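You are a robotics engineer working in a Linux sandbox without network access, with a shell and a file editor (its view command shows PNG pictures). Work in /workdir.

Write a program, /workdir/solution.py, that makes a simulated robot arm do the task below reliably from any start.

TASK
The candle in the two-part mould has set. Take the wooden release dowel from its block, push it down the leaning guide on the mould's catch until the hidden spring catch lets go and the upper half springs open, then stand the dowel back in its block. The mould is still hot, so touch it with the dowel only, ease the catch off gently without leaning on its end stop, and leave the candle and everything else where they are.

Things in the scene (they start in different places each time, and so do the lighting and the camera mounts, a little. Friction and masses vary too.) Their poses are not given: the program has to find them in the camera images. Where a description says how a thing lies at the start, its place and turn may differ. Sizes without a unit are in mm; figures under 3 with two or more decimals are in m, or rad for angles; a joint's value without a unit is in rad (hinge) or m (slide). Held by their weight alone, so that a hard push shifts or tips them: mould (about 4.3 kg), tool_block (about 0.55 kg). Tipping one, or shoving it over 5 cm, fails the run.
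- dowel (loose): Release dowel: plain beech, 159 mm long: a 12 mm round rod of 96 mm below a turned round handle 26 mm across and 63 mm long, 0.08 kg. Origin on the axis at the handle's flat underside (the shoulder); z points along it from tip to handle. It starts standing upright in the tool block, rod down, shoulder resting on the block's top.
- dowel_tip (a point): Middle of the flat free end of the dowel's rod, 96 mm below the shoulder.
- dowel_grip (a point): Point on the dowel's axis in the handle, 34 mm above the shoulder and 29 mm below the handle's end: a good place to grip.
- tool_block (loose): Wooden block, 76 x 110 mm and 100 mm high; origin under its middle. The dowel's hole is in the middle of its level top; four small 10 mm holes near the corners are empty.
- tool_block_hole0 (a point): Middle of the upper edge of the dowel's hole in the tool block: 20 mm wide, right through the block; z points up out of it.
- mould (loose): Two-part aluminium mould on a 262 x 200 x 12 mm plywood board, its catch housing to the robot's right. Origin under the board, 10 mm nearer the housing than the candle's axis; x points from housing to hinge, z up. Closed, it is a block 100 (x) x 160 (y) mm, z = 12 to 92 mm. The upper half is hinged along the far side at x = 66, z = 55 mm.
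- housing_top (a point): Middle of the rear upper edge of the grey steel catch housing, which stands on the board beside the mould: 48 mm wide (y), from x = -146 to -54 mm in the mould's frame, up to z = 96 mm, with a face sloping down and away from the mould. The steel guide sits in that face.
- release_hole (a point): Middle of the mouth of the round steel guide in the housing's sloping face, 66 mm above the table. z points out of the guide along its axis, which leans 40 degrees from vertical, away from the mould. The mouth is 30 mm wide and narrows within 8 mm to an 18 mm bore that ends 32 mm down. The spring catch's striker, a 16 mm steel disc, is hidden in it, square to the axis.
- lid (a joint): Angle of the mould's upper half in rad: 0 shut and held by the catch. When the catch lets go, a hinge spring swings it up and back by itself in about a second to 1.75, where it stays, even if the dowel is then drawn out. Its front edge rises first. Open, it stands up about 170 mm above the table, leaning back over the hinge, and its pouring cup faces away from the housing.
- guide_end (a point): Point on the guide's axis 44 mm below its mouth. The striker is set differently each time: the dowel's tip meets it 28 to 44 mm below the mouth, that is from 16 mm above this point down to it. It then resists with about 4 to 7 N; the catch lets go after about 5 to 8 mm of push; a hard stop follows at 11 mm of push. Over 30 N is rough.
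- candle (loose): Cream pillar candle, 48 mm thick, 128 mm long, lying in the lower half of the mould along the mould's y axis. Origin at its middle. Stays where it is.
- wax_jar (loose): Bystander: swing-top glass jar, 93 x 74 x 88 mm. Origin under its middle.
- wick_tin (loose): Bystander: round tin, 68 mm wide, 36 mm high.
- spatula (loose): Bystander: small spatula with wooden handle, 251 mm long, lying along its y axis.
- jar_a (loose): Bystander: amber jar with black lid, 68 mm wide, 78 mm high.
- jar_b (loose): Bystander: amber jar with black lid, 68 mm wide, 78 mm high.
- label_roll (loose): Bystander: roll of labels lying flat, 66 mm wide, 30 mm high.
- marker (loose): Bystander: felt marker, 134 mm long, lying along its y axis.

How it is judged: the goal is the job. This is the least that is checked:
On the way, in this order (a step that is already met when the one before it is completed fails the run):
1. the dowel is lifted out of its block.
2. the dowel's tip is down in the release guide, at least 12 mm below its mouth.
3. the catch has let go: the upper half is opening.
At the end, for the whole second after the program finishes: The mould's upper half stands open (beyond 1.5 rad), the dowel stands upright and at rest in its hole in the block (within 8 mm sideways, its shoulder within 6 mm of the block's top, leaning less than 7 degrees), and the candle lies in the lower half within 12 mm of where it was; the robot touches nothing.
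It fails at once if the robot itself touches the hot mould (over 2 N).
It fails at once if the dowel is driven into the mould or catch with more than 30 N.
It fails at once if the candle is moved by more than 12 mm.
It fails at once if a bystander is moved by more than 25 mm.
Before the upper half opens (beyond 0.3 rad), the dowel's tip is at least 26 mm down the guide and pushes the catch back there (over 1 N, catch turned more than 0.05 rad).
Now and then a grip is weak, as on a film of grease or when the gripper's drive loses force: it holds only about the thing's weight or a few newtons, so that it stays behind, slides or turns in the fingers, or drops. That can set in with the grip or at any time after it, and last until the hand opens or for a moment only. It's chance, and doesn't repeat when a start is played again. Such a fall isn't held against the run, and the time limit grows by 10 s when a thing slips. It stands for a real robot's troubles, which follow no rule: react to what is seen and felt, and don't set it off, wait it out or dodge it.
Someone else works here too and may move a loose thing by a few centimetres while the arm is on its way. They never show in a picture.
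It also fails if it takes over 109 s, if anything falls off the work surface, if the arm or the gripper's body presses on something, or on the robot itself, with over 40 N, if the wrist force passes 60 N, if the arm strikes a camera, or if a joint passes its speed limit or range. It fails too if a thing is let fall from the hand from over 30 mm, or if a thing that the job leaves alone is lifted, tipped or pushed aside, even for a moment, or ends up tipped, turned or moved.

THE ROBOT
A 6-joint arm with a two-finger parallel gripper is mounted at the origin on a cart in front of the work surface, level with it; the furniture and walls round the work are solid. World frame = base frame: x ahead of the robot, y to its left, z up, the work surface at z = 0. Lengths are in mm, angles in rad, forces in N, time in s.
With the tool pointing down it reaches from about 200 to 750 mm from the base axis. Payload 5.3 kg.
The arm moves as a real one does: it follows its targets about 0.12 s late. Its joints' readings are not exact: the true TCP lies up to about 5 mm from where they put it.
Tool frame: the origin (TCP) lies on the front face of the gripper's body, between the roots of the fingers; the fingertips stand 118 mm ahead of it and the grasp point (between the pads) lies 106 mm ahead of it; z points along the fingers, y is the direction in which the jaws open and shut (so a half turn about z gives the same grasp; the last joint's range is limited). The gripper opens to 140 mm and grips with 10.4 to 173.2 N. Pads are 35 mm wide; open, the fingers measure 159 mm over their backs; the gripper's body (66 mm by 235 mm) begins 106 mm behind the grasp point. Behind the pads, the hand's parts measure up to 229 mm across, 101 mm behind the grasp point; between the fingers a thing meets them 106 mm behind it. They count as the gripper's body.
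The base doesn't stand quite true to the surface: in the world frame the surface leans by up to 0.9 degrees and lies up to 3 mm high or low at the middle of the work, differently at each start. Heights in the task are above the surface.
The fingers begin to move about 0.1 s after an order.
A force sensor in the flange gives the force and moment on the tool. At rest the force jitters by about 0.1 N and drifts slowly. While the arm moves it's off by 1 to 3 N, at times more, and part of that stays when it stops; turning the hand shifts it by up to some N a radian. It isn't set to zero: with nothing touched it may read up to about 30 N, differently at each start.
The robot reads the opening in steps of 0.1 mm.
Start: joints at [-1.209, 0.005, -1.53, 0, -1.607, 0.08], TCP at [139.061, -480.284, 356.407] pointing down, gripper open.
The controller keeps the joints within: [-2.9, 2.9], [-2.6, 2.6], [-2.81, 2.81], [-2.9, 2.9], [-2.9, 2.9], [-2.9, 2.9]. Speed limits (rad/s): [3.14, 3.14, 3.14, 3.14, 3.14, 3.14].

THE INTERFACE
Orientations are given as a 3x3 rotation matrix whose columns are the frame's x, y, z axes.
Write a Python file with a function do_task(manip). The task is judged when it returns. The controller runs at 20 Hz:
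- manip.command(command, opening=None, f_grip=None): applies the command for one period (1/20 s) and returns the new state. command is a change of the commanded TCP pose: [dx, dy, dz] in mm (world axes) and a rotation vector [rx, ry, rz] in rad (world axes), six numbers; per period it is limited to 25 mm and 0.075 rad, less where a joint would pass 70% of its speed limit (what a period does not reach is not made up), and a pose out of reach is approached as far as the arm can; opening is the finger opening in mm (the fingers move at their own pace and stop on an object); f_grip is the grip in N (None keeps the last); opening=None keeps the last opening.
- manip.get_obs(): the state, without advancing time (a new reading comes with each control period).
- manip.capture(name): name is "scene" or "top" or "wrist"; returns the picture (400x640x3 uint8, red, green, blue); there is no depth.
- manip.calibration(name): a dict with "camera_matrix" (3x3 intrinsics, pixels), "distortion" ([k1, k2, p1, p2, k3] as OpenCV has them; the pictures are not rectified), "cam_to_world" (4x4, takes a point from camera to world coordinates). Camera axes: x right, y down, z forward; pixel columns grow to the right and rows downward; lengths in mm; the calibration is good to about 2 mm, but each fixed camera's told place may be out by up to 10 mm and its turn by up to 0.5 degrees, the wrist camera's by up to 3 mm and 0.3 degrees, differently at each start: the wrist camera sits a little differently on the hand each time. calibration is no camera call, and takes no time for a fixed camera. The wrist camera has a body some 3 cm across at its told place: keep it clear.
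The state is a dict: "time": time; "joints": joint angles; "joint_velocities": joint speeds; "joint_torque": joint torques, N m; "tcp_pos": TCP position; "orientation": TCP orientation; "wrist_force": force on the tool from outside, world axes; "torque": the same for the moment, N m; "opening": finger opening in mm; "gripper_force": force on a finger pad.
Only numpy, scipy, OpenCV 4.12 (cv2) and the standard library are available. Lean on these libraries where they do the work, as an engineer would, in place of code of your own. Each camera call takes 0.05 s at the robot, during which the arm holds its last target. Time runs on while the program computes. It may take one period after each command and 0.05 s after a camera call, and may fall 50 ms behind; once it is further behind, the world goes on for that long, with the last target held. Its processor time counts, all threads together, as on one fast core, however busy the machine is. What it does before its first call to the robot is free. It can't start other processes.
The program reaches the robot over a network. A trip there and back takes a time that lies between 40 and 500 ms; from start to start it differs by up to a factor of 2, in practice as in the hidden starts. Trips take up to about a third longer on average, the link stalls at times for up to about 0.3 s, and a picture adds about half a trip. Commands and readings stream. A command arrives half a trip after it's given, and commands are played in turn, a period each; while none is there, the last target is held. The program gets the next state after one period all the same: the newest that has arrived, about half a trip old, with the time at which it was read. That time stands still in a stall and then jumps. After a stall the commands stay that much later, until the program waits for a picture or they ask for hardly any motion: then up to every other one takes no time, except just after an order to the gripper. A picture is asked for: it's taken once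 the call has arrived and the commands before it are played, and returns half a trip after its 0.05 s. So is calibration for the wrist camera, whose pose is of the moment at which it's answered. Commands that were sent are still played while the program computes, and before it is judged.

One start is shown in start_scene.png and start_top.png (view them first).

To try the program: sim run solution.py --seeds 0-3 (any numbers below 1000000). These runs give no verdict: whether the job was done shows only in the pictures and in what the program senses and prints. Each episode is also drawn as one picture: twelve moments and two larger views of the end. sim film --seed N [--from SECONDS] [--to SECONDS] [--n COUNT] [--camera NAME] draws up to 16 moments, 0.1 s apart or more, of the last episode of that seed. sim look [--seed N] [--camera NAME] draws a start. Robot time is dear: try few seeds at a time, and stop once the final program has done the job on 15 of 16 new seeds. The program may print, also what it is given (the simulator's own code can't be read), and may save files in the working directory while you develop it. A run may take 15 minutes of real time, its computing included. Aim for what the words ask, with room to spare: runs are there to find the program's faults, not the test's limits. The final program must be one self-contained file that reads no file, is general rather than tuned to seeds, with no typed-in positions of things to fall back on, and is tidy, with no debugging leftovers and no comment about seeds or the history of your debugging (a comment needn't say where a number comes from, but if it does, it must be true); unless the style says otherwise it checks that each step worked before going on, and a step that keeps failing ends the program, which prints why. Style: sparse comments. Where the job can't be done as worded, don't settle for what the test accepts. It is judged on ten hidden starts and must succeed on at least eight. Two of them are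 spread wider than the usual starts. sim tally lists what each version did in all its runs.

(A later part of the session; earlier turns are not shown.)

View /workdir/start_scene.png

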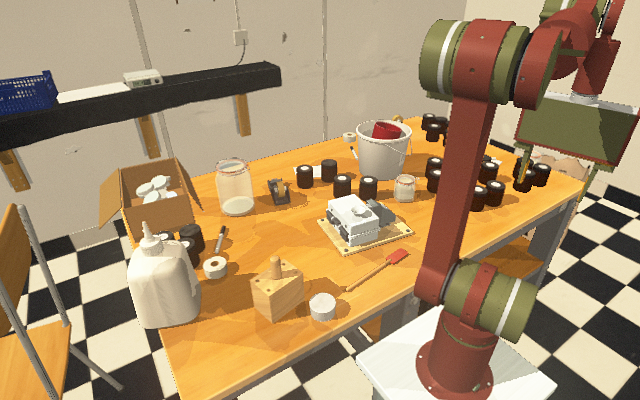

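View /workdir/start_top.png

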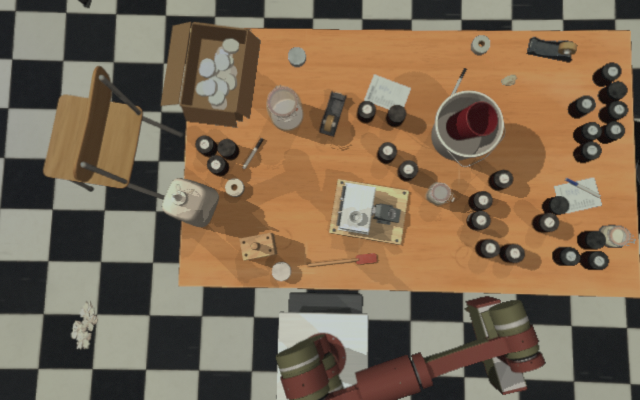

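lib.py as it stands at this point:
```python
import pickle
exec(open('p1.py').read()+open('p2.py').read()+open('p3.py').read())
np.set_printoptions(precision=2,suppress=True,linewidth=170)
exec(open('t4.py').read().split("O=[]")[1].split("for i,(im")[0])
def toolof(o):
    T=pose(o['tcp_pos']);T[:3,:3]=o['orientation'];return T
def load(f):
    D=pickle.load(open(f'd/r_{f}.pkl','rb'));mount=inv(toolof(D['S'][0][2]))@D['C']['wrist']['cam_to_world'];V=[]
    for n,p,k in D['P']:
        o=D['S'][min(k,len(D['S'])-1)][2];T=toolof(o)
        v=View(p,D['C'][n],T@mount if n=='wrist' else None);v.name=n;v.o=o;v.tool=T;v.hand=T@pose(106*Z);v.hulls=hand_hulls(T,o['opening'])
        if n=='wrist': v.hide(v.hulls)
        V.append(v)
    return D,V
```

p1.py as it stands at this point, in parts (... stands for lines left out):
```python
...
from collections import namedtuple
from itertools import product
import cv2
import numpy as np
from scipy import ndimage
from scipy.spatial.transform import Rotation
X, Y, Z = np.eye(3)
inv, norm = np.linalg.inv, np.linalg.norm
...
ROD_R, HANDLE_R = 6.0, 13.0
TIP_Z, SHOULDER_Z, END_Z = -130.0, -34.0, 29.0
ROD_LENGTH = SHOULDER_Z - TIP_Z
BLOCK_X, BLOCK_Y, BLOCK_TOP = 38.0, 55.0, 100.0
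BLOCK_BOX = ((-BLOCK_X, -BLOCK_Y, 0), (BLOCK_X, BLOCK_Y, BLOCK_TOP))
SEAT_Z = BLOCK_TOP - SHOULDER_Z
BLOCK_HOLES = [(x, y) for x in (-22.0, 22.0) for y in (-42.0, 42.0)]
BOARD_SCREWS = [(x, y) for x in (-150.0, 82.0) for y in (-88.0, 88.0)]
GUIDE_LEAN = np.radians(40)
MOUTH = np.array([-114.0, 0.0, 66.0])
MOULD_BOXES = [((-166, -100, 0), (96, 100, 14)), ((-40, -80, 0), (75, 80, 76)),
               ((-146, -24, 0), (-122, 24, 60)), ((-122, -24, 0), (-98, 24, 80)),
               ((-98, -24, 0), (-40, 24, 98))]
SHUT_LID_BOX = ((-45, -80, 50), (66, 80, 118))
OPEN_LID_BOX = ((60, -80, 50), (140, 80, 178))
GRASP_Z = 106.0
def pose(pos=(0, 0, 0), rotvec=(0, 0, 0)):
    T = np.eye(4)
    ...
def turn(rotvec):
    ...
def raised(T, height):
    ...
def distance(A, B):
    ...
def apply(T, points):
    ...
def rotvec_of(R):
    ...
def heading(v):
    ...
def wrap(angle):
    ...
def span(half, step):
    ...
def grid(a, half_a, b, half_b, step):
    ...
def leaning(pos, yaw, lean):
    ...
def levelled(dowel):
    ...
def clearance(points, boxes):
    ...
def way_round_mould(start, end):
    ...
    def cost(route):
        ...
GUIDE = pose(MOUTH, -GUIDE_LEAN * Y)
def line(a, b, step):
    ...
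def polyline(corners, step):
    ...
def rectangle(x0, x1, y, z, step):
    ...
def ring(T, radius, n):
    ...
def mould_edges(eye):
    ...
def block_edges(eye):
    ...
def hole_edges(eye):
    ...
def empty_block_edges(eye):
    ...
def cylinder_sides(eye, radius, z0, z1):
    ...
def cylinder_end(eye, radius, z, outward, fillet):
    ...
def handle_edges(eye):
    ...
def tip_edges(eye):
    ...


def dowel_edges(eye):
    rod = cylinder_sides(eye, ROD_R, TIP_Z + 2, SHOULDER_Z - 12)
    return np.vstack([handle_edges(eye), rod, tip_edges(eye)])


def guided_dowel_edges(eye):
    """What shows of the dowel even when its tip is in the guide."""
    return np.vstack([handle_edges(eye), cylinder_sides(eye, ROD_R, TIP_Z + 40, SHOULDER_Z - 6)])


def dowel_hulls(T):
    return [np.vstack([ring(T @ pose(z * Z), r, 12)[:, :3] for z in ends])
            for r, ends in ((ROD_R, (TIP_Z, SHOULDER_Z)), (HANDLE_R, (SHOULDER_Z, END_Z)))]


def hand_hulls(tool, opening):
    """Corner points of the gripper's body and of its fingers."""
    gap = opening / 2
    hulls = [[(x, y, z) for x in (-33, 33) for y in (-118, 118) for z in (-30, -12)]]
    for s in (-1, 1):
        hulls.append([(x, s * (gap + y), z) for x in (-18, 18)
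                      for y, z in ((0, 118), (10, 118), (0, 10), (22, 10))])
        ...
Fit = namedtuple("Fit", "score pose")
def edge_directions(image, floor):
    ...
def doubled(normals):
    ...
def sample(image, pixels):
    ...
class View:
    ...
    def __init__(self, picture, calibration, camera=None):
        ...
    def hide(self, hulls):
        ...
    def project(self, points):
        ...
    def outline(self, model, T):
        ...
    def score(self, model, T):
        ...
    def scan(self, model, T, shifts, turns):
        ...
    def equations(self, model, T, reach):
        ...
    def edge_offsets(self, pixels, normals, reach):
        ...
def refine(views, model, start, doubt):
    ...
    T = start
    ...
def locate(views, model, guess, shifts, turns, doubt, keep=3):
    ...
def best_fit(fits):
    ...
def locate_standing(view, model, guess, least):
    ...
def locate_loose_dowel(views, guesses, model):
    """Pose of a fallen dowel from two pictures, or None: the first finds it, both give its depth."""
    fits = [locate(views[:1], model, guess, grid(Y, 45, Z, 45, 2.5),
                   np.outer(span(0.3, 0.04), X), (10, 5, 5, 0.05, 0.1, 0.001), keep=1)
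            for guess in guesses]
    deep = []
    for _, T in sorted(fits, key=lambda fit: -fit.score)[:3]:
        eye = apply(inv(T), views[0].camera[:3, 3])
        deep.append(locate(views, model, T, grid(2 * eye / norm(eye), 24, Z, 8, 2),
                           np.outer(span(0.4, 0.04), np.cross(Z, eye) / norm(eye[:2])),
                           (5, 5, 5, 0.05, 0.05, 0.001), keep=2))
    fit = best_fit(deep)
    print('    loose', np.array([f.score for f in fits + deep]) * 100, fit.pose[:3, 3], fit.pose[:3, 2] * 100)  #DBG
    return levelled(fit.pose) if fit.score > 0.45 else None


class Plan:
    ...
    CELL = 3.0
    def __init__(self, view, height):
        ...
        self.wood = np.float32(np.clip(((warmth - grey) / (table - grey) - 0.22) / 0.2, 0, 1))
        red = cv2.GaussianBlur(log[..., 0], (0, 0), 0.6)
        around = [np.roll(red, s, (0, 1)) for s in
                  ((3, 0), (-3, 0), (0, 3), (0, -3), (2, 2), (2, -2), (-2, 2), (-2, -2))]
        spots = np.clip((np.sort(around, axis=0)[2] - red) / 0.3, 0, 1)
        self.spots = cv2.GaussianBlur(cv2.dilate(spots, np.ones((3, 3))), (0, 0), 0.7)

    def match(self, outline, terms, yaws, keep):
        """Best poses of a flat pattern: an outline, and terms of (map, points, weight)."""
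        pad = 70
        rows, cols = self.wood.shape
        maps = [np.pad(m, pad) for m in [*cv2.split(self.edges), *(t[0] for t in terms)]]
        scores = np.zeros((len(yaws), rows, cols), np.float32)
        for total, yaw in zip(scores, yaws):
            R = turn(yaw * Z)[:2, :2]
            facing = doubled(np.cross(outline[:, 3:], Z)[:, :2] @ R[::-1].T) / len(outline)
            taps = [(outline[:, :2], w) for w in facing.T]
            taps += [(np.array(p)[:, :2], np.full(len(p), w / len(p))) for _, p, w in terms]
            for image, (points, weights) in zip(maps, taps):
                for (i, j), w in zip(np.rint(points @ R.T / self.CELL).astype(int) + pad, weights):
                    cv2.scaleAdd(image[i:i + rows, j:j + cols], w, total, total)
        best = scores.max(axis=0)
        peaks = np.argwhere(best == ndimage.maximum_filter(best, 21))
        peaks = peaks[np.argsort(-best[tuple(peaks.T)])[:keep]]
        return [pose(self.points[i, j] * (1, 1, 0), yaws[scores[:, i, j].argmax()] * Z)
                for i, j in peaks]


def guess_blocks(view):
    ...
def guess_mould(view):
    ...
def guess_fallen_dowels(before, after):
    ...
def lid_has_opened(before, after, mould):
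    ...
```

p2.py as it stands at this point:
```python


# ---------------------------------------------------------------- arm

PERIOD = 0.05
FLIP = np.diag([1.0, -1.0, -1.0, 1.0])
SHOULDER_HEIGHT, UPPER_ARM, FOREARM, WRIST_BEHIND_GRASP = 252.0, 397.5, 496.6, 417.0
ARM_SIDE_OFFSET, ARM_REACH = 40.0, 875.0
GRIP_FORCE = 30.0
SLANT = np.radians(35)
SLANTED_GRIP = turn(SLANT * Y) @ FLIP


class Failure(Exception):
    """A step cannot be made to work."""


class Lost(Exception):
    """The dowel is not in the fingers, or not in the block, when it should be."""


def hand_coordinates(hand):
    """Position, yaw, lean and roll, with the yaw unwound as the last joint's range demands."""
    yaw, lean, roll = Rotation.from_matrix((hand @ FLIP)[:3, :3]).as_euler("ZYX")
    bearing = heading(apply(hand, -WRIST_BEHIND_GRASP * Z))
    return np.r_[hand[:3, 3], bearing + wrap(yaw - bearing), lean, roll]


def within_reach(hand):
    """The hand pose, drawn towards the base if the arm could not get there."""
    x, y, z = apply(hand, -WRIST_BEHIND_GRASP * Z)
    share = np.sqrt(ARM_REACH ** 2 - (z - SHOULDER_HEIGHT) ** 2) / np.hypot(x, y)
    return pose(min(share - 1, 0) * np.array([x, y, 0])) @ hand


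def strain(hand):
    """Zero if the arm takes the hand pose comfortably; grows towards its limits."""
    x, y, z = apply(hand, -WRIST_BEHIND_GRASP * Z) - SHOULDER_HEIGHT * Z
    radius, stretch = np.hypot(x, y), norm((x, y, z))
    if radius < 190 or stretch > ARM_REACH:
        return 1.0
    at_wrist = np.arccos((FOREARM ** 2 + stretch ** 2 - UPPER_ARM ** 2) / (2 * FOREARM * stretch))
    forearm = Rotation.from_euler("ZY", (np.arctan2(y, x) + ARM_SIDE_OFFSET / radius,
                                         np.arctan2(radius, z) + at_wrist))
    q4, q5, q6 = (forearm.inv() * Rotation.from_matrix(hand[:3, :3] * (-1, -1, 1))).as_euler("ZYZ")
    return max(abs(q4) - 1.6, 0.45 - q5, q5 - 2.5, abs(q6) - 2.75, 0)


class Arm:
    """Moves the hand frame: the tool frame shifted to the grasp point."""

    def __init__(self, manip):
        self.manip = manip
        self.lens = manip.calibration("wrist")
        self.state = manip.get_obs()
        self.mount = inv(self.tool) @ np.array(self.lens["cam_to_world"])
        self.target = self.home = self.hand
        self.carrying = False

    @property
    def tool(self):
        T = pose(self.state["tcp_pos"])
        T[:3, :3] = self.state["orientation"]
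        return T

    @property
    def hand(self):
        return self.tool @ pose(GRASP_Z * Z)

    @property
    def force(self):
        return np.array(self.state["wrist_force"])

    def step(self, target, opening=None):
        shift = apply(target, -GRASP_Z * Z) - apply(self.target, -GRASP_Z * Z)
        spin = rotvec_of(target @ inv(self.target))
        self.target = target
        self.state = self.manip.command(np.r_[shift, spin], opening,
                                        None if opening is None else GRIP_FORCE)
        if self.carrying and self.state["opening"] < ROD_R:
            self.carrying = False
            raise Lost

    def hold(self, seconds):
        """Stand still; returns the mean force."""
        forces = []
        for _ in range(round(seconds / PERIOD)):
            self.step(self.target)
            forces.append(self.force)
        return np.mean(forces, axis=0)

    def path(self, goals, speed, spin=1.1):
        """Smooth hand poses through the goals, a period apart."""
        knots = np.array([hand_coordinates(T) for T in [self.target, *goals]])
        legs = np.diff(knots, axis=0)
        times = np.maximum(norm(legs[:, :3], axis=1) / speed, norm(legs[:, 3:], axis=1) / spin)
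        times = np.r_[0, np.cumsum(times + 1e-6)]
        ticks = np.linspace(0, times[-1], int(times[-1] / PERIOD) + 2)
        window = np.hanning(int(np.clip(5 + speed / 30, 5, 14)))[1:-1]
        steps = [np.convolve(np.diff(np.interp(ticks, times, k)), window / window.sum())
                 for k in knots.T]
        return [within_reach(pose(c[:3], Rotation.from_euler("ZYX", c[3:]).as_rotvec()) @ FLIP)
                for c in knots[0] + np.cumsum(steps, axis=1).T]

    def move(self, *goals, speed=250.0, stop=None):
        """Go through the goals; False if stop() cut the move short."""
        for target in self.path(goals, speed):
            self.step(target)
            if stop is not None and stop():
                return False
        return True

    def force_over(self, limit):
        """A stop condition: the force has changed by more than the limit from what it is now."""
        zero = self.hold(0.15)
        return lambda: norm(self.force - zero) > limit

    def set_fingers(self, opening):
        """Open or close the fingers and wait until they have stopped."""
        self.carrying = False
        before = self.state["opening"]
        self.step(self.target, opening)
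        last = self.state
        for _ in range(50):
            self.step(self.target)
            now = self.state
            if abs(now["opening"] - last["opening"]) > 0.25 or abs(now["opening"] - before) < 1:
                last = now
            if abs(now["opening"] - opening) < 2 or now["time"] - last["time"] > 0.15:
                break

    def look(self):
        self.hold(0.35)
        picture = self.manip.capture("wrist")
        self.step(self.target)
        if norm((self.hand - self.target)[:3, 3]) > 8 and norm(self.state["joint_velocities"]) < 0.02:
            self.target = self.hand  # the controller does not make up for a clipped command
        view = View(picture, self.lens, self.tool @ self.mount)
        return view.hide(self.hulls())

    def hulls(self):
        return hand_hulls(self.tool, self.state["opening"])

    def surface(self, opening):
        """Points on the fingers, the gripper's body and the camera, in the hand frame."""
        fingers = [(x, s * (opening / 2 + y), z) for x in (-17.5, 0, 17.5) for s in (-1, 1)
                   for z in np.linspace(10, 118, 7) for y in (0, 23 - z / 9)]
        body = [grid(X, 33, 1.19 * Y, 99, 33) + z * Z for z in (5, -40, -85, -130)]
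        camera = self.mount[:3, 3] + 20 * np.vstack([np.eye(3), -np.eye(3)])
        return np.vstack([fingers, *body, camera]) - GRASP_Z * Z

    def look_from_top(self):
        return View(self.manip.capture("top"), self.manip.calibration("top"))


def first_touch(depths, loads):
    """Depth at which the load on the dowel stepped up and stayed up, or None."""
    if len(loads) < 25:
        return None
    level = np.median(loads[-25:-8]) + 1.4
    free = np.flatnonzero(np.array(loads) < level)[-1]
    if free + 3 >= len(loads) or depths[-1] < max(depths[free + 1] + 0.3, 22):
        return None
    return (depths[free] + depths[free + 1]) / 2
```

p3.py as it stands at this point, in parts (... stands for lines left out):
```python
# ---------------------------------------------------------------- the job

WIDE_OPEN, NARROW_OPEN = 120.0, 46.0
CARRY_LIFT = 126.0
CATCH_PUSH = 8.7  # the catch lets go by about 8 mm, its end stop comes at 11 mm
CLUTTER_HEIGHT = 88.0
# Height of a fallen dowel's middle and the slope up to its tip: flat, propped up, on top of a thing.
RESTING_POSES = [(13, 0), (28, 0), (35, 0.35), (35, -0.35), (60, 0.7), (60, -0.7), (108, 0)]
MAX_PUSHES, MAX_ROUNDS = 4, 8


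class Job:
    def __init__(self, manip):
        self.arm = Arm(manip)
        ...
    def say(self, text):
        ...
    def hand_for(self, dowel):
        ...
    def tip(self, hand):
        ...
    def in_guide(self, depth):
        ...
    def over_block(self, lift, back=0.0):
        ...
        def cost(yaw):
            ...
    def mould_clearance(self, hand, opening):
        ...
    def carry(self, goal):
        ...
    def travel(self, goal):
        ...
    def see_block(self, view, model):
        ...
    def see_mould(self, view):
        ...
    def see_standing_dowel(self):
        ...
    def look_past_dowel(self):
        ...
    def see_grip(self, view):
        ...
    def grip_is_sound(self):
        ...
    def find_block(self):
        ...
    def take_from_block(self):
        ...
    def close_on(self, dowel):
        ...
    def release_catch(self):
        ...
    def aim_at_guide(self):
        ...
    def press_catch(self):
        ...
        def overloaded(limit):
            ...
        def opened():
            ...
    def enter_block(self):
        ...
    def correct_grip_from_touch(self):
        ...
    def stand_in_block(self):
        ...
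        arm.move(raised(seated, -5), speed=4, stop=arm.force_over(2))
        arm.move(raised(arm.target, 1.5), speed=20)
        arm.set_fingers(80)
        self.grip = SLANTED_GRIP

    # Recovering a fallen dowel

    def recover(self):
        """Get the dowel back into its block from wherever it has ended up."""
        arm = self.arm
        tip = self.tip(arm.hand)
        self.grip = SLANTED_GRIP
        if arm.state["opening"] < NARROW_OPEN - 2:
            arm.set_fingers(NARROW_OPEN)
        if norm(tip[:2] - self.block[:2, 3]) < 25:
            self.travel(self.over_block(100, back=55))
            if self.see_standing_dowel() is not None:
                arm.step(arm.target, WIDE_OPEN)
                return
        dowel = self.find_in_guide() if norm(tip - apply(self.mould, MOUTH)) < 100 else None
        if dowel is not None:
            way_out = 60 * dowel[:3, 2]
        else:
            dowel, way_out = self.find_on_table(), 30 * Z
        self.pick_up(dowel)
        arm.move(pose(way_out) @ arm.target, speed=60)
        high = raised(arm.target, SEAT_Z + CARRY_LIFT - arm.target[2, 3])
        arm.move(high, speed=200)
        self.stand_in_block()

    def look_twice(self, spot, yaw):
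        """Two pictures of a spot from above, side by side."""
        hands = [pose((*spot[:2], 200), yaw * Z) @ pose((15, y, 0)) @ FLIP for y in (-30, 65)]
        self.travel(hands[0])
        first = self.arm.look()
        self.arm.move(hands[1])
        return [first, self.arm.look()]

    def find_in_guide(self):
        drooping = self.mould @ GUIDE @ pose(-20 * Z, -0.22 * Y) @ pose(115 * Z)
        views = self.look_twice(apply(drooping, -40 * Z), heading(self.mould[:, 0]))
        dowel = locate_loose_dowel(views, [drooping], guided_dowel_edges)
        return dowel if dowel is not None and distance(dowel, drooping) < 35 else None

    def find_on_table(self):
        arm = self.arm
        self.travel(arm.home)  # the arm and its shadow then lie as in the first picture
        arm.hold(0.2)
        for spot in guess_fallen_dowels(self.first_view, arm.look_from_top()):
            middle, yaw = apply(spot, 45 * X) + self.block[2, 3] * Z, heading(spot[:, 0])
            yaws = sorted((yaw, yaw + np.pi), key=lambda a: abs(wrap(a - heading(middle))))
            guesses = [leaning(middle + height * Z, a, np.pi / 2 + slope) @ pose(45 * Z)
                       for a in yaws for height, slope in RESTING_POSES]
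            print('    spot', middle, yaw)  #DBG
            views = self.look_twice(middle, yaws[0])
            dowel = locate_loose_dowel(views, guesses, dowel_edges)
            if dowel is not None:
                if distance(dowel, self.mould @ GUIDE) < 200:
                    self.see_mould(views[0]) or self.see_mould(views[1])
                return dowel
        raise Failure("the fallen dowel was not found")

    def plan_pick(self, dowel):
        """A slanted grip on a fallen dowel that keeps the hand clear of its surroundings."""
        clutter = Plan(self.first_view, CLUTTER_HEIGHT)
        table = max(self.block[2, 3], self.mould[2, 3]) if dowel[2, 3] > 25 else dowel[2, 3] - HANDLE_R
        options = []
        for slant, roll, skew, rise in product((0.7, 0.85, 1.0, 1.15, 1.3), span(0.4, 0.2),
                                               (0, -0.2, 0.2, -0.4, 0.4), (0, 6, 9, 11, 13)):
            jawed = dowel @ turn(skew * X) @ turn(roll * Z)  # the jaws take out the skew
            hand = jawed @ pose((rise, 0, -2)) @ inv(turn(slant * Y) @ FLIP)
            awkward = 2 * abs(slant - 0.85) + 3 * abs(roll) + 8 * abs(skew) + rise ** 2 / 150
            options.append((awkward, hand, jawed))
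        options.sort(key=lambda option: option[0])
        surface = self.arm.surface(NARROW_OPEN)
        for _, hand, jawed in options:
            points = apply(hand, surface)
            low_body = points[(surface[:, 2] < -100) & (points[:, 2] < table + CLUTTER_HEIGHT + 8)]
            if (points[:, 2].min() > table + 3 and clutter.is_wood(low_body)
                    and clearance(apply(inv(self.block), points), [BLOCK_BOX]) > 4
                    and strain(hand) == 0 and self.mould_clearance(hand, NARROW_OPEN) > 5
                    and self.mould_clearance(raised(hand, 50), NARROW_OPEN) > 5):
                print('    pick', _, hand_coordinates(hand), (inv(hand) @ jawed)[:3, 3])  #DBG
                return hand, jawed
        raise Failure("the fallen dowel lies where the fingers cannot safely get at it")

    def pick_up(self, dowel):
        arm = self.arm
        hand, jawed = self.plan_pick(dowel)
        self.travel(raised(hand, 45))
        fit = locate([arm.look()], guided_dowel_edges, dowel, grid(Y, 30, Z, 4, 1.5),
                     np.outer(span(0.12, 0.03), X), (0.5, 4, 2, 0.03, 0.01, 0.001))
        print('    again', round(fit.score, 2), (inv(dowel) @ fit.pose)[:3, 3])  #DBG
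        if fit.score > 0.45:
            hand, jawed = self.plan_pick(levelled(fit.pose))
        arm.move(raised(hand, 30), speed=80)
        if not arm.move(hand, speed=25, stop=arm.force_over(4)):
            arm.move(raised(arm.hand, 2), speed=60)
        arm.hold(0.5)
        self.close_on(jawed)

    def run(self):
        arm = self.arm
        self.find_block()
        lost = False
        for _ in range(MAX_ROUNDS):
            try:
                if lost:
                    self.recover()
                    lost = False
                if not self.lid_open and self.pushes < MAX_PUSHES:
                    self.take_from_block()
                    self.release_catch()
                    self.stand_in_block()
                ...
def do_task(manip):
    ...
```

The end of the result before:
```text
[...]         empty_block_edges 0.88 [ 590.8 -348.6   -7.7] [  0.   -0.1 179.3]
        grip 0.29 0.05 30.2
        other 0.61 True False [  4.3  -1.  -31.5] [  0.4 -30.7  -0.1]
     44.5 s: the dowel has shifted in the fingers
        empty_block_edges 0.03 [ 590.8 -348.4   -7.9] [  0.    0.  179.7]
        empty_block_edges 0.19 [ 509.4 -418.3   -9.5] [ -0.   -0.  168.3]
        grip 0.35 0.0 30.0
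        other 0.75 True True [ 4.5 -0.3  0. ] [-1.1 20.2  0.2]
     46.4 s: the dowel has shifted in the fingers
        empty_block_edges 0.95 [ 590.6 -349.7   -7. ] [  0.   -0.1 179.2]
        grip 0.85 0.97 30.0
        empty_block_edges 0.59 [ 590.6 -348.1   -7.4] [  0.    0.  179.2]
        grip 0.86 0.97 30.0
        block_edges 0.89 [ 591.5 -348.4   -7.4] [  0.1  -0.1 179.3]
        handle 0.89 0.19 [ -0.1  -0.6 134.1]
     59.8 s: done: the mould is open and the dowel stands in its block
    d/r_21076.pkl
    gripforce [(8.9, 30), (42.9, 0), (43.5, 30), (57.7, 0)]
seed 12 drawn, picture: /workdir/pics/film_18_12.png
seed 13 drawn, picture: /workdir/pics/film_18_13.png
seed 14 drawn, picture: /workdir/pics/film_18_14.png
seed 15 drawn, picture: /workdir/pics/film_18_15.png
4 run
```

```bash
cd /workdir; python3 - <<'E'
s=open('p1.py').read()
s=s.replace('''    def match(self''','''    def is_wood(self, points):
        cells = (points[:, :2] - self.points[0, 0, :2]) / self.CELL
        return (ndimage.map_coordinates(self.wood, cells.T, order=1) > 0.5).all()

    def match(self''')
open('p1.py','w').write(s)
E
cat > t8.py <<'E'
from lib import *
import sys,time
O=[]
for f in sys.argv[1:]:
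    D,V=load(f);T=[v for v in V if v.name=='top'];k=V.index(T[-1]);W=V[k+1:k+3]
    spot=guess_fallen_dowels(T[0],T[-1])[0];middle,yaw=apply(spot,45*X),heading(spot[:,0])
    t=time.process_time()
    d=locate_loose_dowel(W,[leaning(middle+h*Z,a,np.pi/2+s)@pose(45*Z) for a in (yaw,yaw+np.pi) for h,s in RESTING_POSES],dowel_edges);print(time.process_time()-t)
    O.append(np.hstack([draw(T[-1],[(dowel_edges,leaning(spot[:3,3]+13*Z,yaw,np.pi/2))],190,130,280,170,2)]+[draw(w,[(dowel_edges,d)] if d is not None else [],40,0,520,340,1) for w in W]))
cv2.imwrite('m.png',np.vstack(O))
E
python3 t8.py 37504 82969 89359; sim film --seed 15 --from 42.5 --to 47 --n 12 --camera wrist
```

View /workdir/m.png

```text
    loose [78.18 59.87 56.14 46.01 56.83 52.4  37.31 37.52 37.89 35.71 46.   35.48 31.39 40.03 73.63 73.9  57.41] [409.37 147.25  11.03] [25.61 96.42  6.95]
0.8901306499999999
    loose [77.91 60.03 55.92 65.55 56.32 38.84 30.55 43.62 61.96 38.15 48.55 31.26 32.19 45.92 74.01 75.94 49.28] [413.07 185.64  15.98] [-32.66  94.06   9.25]
0.9008358000000003
    loose [57.31 47.67 46.68 49.59 42.97 43.06 45.72 44.36 45.03 45.99 34.81 48.23 36.07 37.91 50.7  51.19 52.82] [333.65  32.86  31.34] [ 50.67 -76.94 -38.9 ]
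0.9553269999999996
picture: /workdir/pics/part_0_15.png
```

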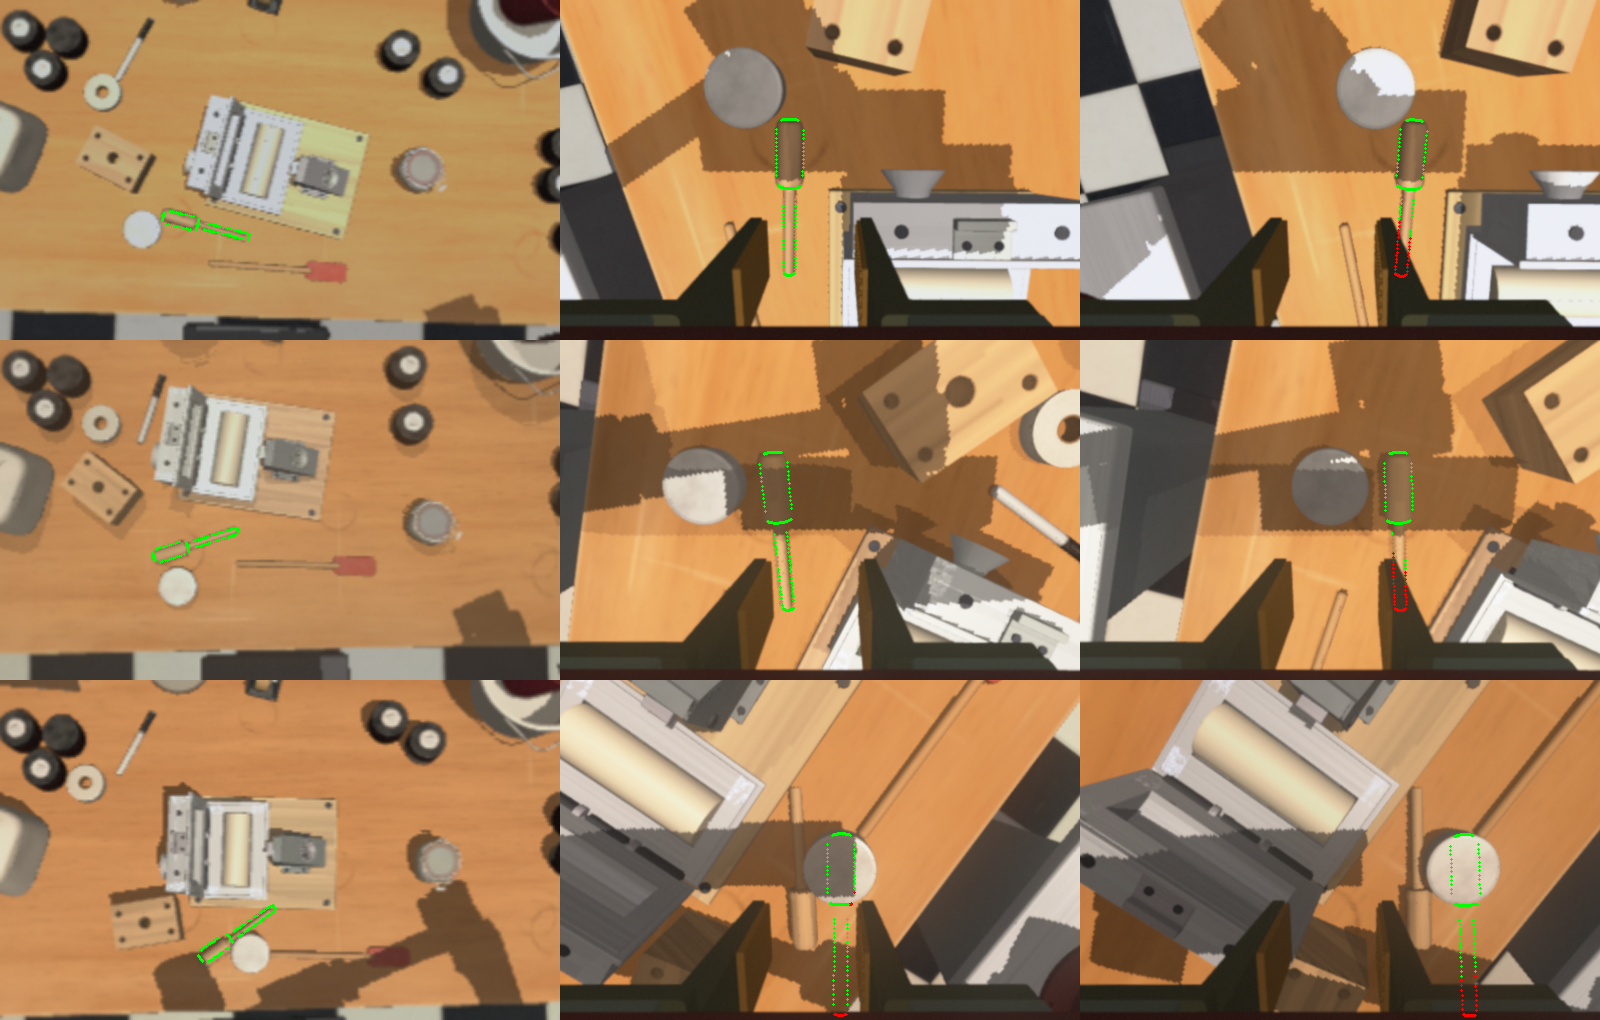

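View /workdir/pics/part_0_15.png

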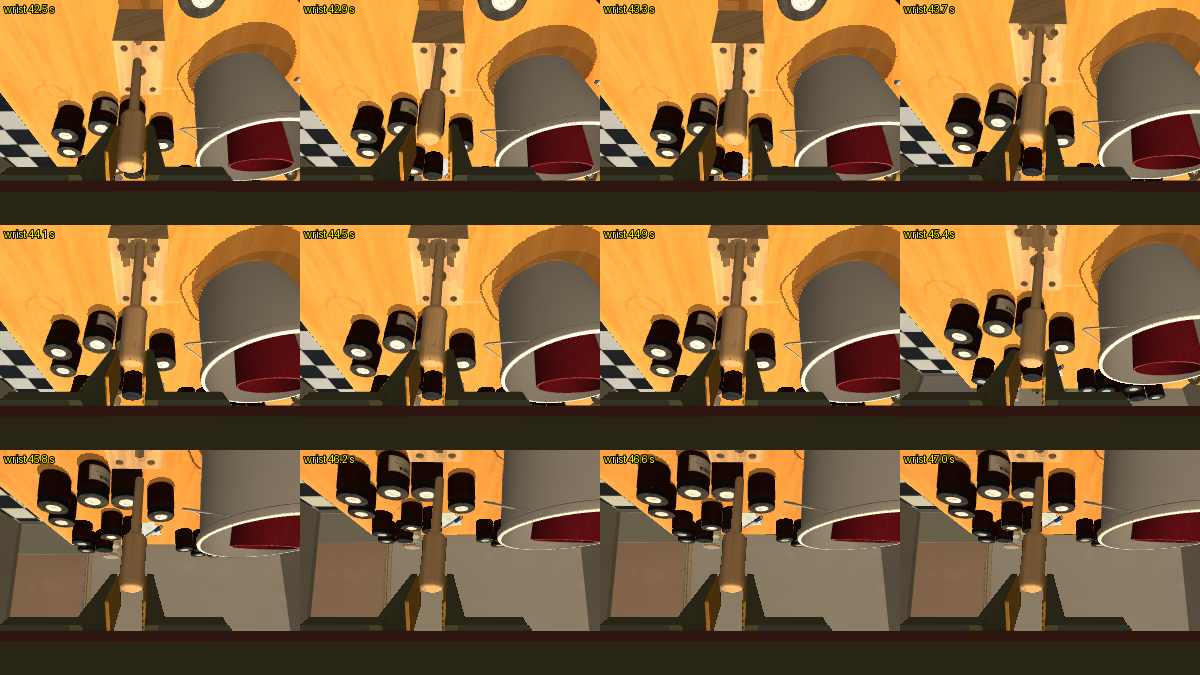

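```bash
cd /workdir; python3 - <<'E'
s=open('p1.py').read()
a=s.index("def guided_dowel_edges");b=s.index("def dowel_hulls")
s=s[:a]+'''def guided_dowel_edges(eye):
    """What shows of a dowel whose tip is in the guide; the long sides count for more than the ends."""
    return np.vstack([handle_edges(eye)[::3], cylinder_sides(eye, 12.4, SHOULDER_Z + 8, END_Z - 7),
                      cylinder_sides(eye, ROD_R, TIP_Z + 40, SHOULDER_Z - 6)])


def fallen_dowel_edges(eye):
    return np.vstack([guided_dowel_edges(eye), cylinder_sides(eye, ROD_R, TIP_Z + 2, TIP_Z + 40),
                      tip_edges(eye)[::4]])


'''+s[b:]
s=s.replace("grid(Y, 45, Z, 45, 2.5),\n                   np.outer(span(0.3, 0.04), X)","grid(Y, 40, Z, 40, 2),\n                   np.outer(span(0.24, 0.03), X)")
s=s.replace('''    fits = [locate(views[:1], model, guess, grid(Y, 40, Z, 40, 2),
                   np.outer(span(0.24, 0.03), X), (10, 5, 5, 0.05, 0.1, 0.001), keep=1)
            for guess in guesses]
''','''    fits = []
    for guess in guesses:
        fits.append(locate(views[:1], model, guess, grid(Y, 40, Z, 40, 2),
                           np.outer(span(0.24, 0.03), X), (10, 5, 5, 0.05, 0.1, 0.001), keep=2))
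        if fits[-1].score > 0.72:
            break
''')
s=s.replace("fit.score > 0.45 else None","fit.score > 0.5 else None")
s=s.replace('''    def is_wood(self, points):
        cells = (points[:, :2] - self.points[0, 0, :2]) / self.CELL
        return (ndimage.map_coordinates(self.wood, cells.T, order=1) > 0.5).all()''','''    def count_over_things(self, points):
        """How many of the points lie over something other than bare wood."""
        cells = (points[:, :2] - self.points[0, 0, :2]) / self.CELL
        return np.sum(ndimage.map_coordinates(self.wood, cells.T, order=1) < 0.5)''')
open('p1.py','w').write(s)
s=open('p2.py').read()
s=s.replace("for z in np.linspace(10, 118, 7) for y","for z in (10, 35, 60, 80, 95, 107, 118) for y")
open('p2.py','w').write(s)
s=open('p3.py').read()
s=s.replace("[(13, 0), (28, 0), (35, 0.35)","[(12, -0.07), (22, 0), (35, 0.35)")
a=s.index("    def recover");b=s.index("    def run(")
s=s[:a]+'''    def recover(self):
        """Get the dowel back into its block from wherever it has ended up."""
        arm = self.arm
        tip = self.tip(arm.hand)
        self.grip = SLANTED_GRIP
        arm.move(raised(arm.target, max(190 - arm.target[2, 3], 0)))
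        arm.step(arm.target, WIDE_OPEN)
        if norm(tip[:2] - self.block[:2, 3]) < 25:
            self.travel(self.over_block(100, back=55))
            if self.see_standing_dowel() is not None:
                return
        dowel = self.find_in_guide() if norm(tip - apply(self.mould, MOUTH)) < 100 else None
        if dowel is not None:
            self.pick_up(dowel, guided_dowel_edges, Plan(self.first_view, CLUTTER_HEIGHT / 2))
            arm.move(pose(60 * dowel[:3, 2]) @ arm.target, speed=40)
        else:
            dowel, clutter = self.find_on_table()
            self.pick_up(dowel, fallen_dowel_edges, clutter)
        arm.move(raised(arm.target, SEAT_Z + CARRY_LIFT - arm.target[2, 3]), speed=180)
        self.carry(self.over_block(CARRY_LIFT + 10, back=30))
        self.stand_in_block()

    def look_twice(self, spot, yaw):
        """Two pictures of a spot from above, side by side."""
        hands = [pose((*spot[:2], 205), yaw * Z) @ pose((-10, y, 0)) @ FLIP for y in (-20, 65)]
        self.travel(hands[0])
        first = self.arm.look()
        self.arm.move(hands[1])
        return [first, self.arm.look()]

    def find_in_guide(self):
        drooping = self.mould @ GUIDE @ pose(-20 * Z, -0.22 * Y) @ pose(115 * Z)
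        views = self.look_twice(apply(drooping, -20 * Z), heading(self.mould[:, 0]))
        dowel = locate_loose_dowel(views, [drooping], guided_dowel_edges)
        return dowel if dowel is not None and distance(dowel, drooping) < 40 else None

    def find_on_table(self):
        """The fallen dowel's pose, and a map of what lies round it."""
        arm = self.arm
        self.travel(arm.home)  # the arm and its shadow then lie as in the first picture
        arm.hold(0.2)
        top = arm.look_from_top()
        for spot in guess_fallen_dowels(self.first_view, top):
            middle, yaw = apply(spot, 45 * X) + self.block[2, 3] * Z, heading(spot[:, 0])
            yaws = yaw, yaw + np.pi
            guesses = [leaning(middle + height * Z, a, np.pi / 2 + slope) @ pose(45 * Z)
                       for a in yaws for height, slope in RESTING_POSES]
            print('    spot', middle, yaw)  #DBG
            views = self.look_twice(middle, min(yaws, key=lambda a: abs(wrap(a - heading(middle)))))
            dowel = locate_loose_dowel(views, guesses, fallen_dowel_edges)
            if dowel is not None:
                top.camera[:2, 3] += (apply(dowel, -45 * Z) - middle)[:2]
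                return dowel, Plan(top, CLUTTER_HEIGHT / 2)
        raise Failure("the fallen dowel was not found")

    def plan_pick(self, dowel, clutter):
        """A slanted grip on a fallen dowel, clear of its surroundings: (hand, dowel once gripped)."""
        surface = self.arm.surface(NARROW_OPEN)
        floor = min(np.vstack(dowel_hulls(dowel))[:, 2].min(), self.block[2, 3] + 6)
        options = np.array(list(product((0, -0.15, 0.15, 0.3, 0.45), span(0.4, 0.2), span(0.4, 0.2),
                                        (0, 8, 12), span(7, 7), (0, -8, 12))))
        awkwardness = abs(options) @ (2, 3, 8, 0.06, 0.05, 0.05)
        least, best = np.inf, None
        for i in np.argsort(awkwardness):
            if awkwardness[i] >= least:
                break
            slant, roll, skew, *offset = options[i]
            gripped = dowel @ turn(skew * X) @ turn(roll * Z)  # the closing jaws take out the skew
            hand = gripped @ pose(offset, (0.85 + slant) * Y) @ FLIP
            points = apply(hand, surface)
            if points[:, 2].min() < floor + 3:
                continue
            cost = awkwardness[i] + clutter.count_over_things(points[points[:, 2] < floor + 40]) \\
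                + 0.2 * clutter.count_over_things(points[points[:, 2] < floor + CLUTTER_HEIGHT + 6])
            if (cost < least and clearance(apply(inv(self.block), points), [BLOCK_BOX]) > 4
                    and strain(hand) == 0 and self.mould_clearance(hand, NARROW_OPEN) > 5):
                least, best = cost, (hand, gripped)
                chosen = options[i]  #DBG
        if best is None:
            raise Failure("the fallen dowel lies where the fingers cannot safely get at it")
        print('    pick', least, chosen * 10)  #DBG
        return best

    def pick_up(self, dowel, model, clutter):
        arm = self.arm
        hand, gripped = self.plan_pick(dowel, clutter)
        self.travel(raised(hand, 50))
        fit = locate([arm.look()], model, dowel, grid(Y, 30, Z, 6, 1.5),
                     np.outer(span(0.24, 0.03), X), (0.5, 4, 2, 0.03, 0.01, 0.001))
        print('    again', round(fit.score, 2), (inv(dowel) @ fit.pose)[:3, 3])  #DBG
        arm.step(arm.target, NARROW_OPEN)
        if fit.score > 0.45 and distance(fit.pose, dowel) > 7:
            hand, gripped = self.plan_pick(levelled(fit.pose), clutter)
        elif fit.score > 0.45:
            hand, gripped = (pose((fit.pose - dowel)[:3, 3]) @ T for T in (hand, gripped))
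        arm.move(raised(hand, 45), speed=80)
        if not arm.move(hand, speed=22, stop=arm.force_over(4)):
            arm.move(raised(arm.hand, 2), speed=100)
        arm.hold(0.6)
        self.close_on(gripped)

'''+s[b:]
open('p3.py','w').write(s)
E
sed -i 's/for h,s in RESTING_POSES\],dowel_edges/for h,s in RESTING_POSES],fallen_dowel_edges/' t8.py; python3 t8.py 37504 82969 89359
cat > inj2.py <<'E'
# let the dowel fall part-way through the first carry
_st={'n':None}
_carry=Job.carry
def carry(self,goal):
    if 'c' not in _st: _st['c']=1;_st['n']=int(6+distance(goal,self.arm.target)/11*0.6)
    _carry(self,goal)
Job.carry=carry
_step=Arm.step
def step(self,t,opening=None):
    if _st['n'] is not None:
        _st['n']-=1
        if _st['n']==0: opening=36
        if _st['n']==-12: opening=0;_st['n']=None
    _step(self,t,opening)
Arm.step=step
E
cat p1.py p2.py p3.py tail.py inj2.py > dev.py; python3 -m pyflakes dev.py 2>&1 | head; sim run dev.py --seeds 17-19
```

```text
    loose [84.28 85.25] [409.14 147.6   13.61] [25.15 96.46  7.93]
0.11820531999999995
    loose [83.37 82.15] [412.66 185.88  18.03] [-30.27  94.81   9.74]
0.12431247000000001
    loose [59.78 70.07 69.82 57.89 54.62 59.76 29.07 41.57 41.27 46.35 38.57 36.88 41.39 29.43 68.41 65.14 65.08] [330.09 103.97   9.47] [-60.75  78.93   8.91]
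0.8834375200000002
dev.py:1075:1: 'time as _t' imported but unused
seed 17: stopped at 119.01 s: out of time (119.01 s, 1.53 s of it while the program computed)
  peaks (forces smoothed over 0.04 s; joint_speed as a share of its limit): {'wrist_N': 10.95, 'joint_speed': 0.43}
  printed:
        block_edges 0.84 [ 431.5 -304.9   -4.6] [ -0.   -0.3 167.7]
        block_edges 0.67 [ 430.9 -304.5   -4.5] [ -0.   -0.3 167.7]
        handle 0.89 0.36 [  0.1   0.1 134.1]
        grip 0.81 0.6 29.9
     15.0 s: the dowel is not where it should be
        loose [28.6 27.2] [469.2 -63.4  71.7] [  4.5 -96.7  25.2]
        spot [ 486.5 -161.4   -4.5] 1.9
        loose [86.6 86. ] [ 512.9 -211.9   11.1] [ 27.3 -96.    6.5]
        pick 1.08 [ 3.  0.  0. 80.  0.  0.]
        again 0.86 [ 0.1 -2.3  0.3]
     37.1 s: the dowel is not where it should be
        spot [ 486.5 -161.4   -4.5] 1.9
        loose [86.7 85.9] [ 512.9 -211.7   10.4] [ 27.4 -96.    6.4]
        pick 1.08 [ 3.  0.  0. 80.  0.  0.]
        again 0.85 [ 0.1 -2.2  0.7]
     56.2 s: the dowel is not where it should be
        loose [30.6 24.6] [475.6 -54.6 100.5] [ 14.6 -79.7  58.6]
        spot [ 486.5 -161.4   -4.5] 1.9
        loose [86.7 87. ] [ 512.6 -212.4    4.6] [ 27.2 -96.2   1. ]
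        pick 1.73 [  4.5   0.    0.   80.  -70.    0. ]
        again 0.84 [ 0.1 -1.4  1.2]
        empty_block_edges 0.11 [ 428.6 -304.2   -5. ] [  0.   -0.  168.4]
        empty_block_edges 0.28 [ 472.5 -398.5   -3.8] [  0.   -0.1 178. ]
        grip 0.39 0.67 30.0
        other 0.83 True False [ 5.4  0.7 -3.7] [0.  9.8 0.1]
     84.9 s: the dowel has shifted in the fingers
        empty_block_edges 0.53 [ 430.8 -303.8   -4.9] [  0.   -0.1 167.6]
        grip 0.79 0.09 30.0
        other 0.79 False False [-1.1  0.  -0.1] [ 0.  -0.5 -0. ]
        empty_block_edges 0.37 [ 430.3 -304.5   -5.3] [ -0.    0.  167.7]
        empty_block_edges 0.37 [ 430.3 -304.5   -5.3] [ -0.    0.  167.7]
        grip 0.83 0.97 30.0
        block_edges 0.65 [ 432.5 -304.8   -3.1] [ -0.1  -0.2 167.5]
        handle 0.89 0.2 [ -0.6  -2.2 134.1]
        grip 0.82 0.65 30.0
        mould_edges 0.88 [485.9 102.5  -2.8] [ 0.  -0.2 98.2]
        grip 0.85 0.86 30.0
        mould_edges 0.89 [485.9 102.8  -2. ] [-0.  -0.3 98.2]
        grip 0.87 0.95 30.0
    114.1 s: the striker is 32.6 mm down the guide
        lid area 10098
    118.1 s: the mould is open; pushed 6.5 N
    d/r_40448.pkl
    gripforce [(9.7, 30), (13.7, 0), (33.8, 4), (34.5, 0), (53.1, 3), (79.9, 31), (81.9, 12), (81.9, 30), (96.7, 0), (99.7, 30)]
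seed 18: ran (91.67 s, 0.89 s of it while the program computed)
  peaks (forces smoothed over 0.04 s; joint_speed as a share of its limit): {'wrist_N': 11.01, 'joint_speed': 0.47}
  printed:
        block_edges 0.9 [ 483.2 -326.4   -0.2] [ -0.2  -0.1 175.2]
        block_edges 0.67 [ 482.9 -325.9    0.3] [ -0.3  -0.  175.2]
        handle 0.88 0.22 [  0.2  -0.4 134.1]
        grip 0.81 0.67 29.9
     14.9 s: the dowel is not where it should be
        loose [31.5 27. ] [ 588.1 -124.8   84.6] [  7.8 -56.8  81.9]
        spot [ 570.2 -123.1    0.3] 1.4999999999999998
        loose [81.9 83.3] [ 565.1 -172.6   12.4] [ -3.  -99.7  -7.1]
        pick 1.08 [ 3.  0.  0. 80.  0.  0.]
        again 0.85 [-0.1 -1.5  7.5]
        pick 1.08 [ 3.  0.  0. 80.  0.  0.]
        empty_block_edges 0.45 [ 481.5 -324.3    0.2] [ -0.    0.1 174.9]
        empty_block_edges 0.45 [ 481.5 -324.3    0.2] [ -0.    0.1 174.9]
        grip 0.82 0.97 29.9
        empty_block_edges 0.39 [ 482.2 -324.     1. ] [ -0.    0.  174.9]
        empty_block_edges 0.39 [ 482.2 -324.     1. ] [ -0.    0.  174.9]
        grip 0.8 0.97 29.9
        block_edges 0.63 [ 485.2 -326.1    2.9] [ -0.3  -0.  175.1]
        handle 0.85 0.18 [ -1.   -3.1 134. ]
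        block_edges 0.67 [ 482.5 -324.8   -0.6] [ -0.2  -0.  175.3]
        handle 0.85 0.14 [ -1.2  -3.  134.1]
        block_edges 0.65 [ 483.2 -325.7   -0. ] [ -0.3  -0.  175.2]
        handle 0.86 0.15 [ -0.9  -3.2 134.1]
        grip 0.81 0.65 30.0
        mould_edges 0.85 [636.6 101.5  -0.9] [-0.1 -0.1 73.5]
        grip 0.87 0.86 30.0
        mould_edges 0.87 [635.8 102.1  -0.2] [-0.1 -0.1 73.6]
        grip 0.87 0.87 30.0
     72.2 s: the striker is 32.2 mm down the guide
        lid area 10719
     76.1 s: the mould is open; pushed 6.2 N
        empty_block_edges 0.86 [ 483.3 -326.    -0.6] [ -0.2  -0.1 175.3]
        grip 0.79 0.52 30.0
        empty_block_edges 0.69 [ 483.2 -325.4    0.8] [ -0.    0.  175.2]
        grip 0.78 0.5 30.0
        block_edges 0.67 [ 483.4 -325.1    0.4] [ -0.1   0.1 175.3]
        handle 0.87 0.37 [ -1.2   0.9 134. ]
     90.0 s: done: the mould is open and the dowel stands in its block
    d/r_91838.pkl
    gripforce [(9.6, 30), (13.7, 0), (37.6, 30), (51.9, 0), (57.8, 12), (57.9, 30), (87.8, 0)]
seed 19: ran (25.66 s, 0.92 s of it while the program computed)
  peaks (forces smoothed over 0.04 s; joint_speed as a share of its limit): {'wrist_N': 4.15, 'joint_speed': 0.39}
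  printed:
        block_edges 0.74 [517.6 250.7   0.9] [ -0.2  -0.3 154.3]
        block_edges 0.6 [516.8 250.2   1. ] [ -0.1  -0.1 154.1]
        handle 0.91 0.13 [ -0.2   1.5 133.9]
        grip 0.65 0.06 30.0
        other 0.7 False False [-2.9  0.3 -1.5] [-0.2 -2.2 -0. ]
     14.3 s: the dowel is not where it should be
        spot [501.5 -62.4   1. ] 1.9
        loose [90.3 90.5] [ 506.7 -113.1    4.3] [ 32.3 -94.6  -0.4]
     23.9 s: giving up: the fallen dowel lies where the fingers cannot safely get at it
    d/r_8278.pkl
    gripforce [(8.8, 30), (11.8, 9), (11.8, 5), (11.9, 30), (13.6, 0)]
seed 17 drawn, picture: /workdir/pics/film_21_17.png
seed 18 drawn, picture: /workdir/pics/film_21_18.png
seed 19 drawn, picture: /workdir/pics/film_21_19.png
3 run
```

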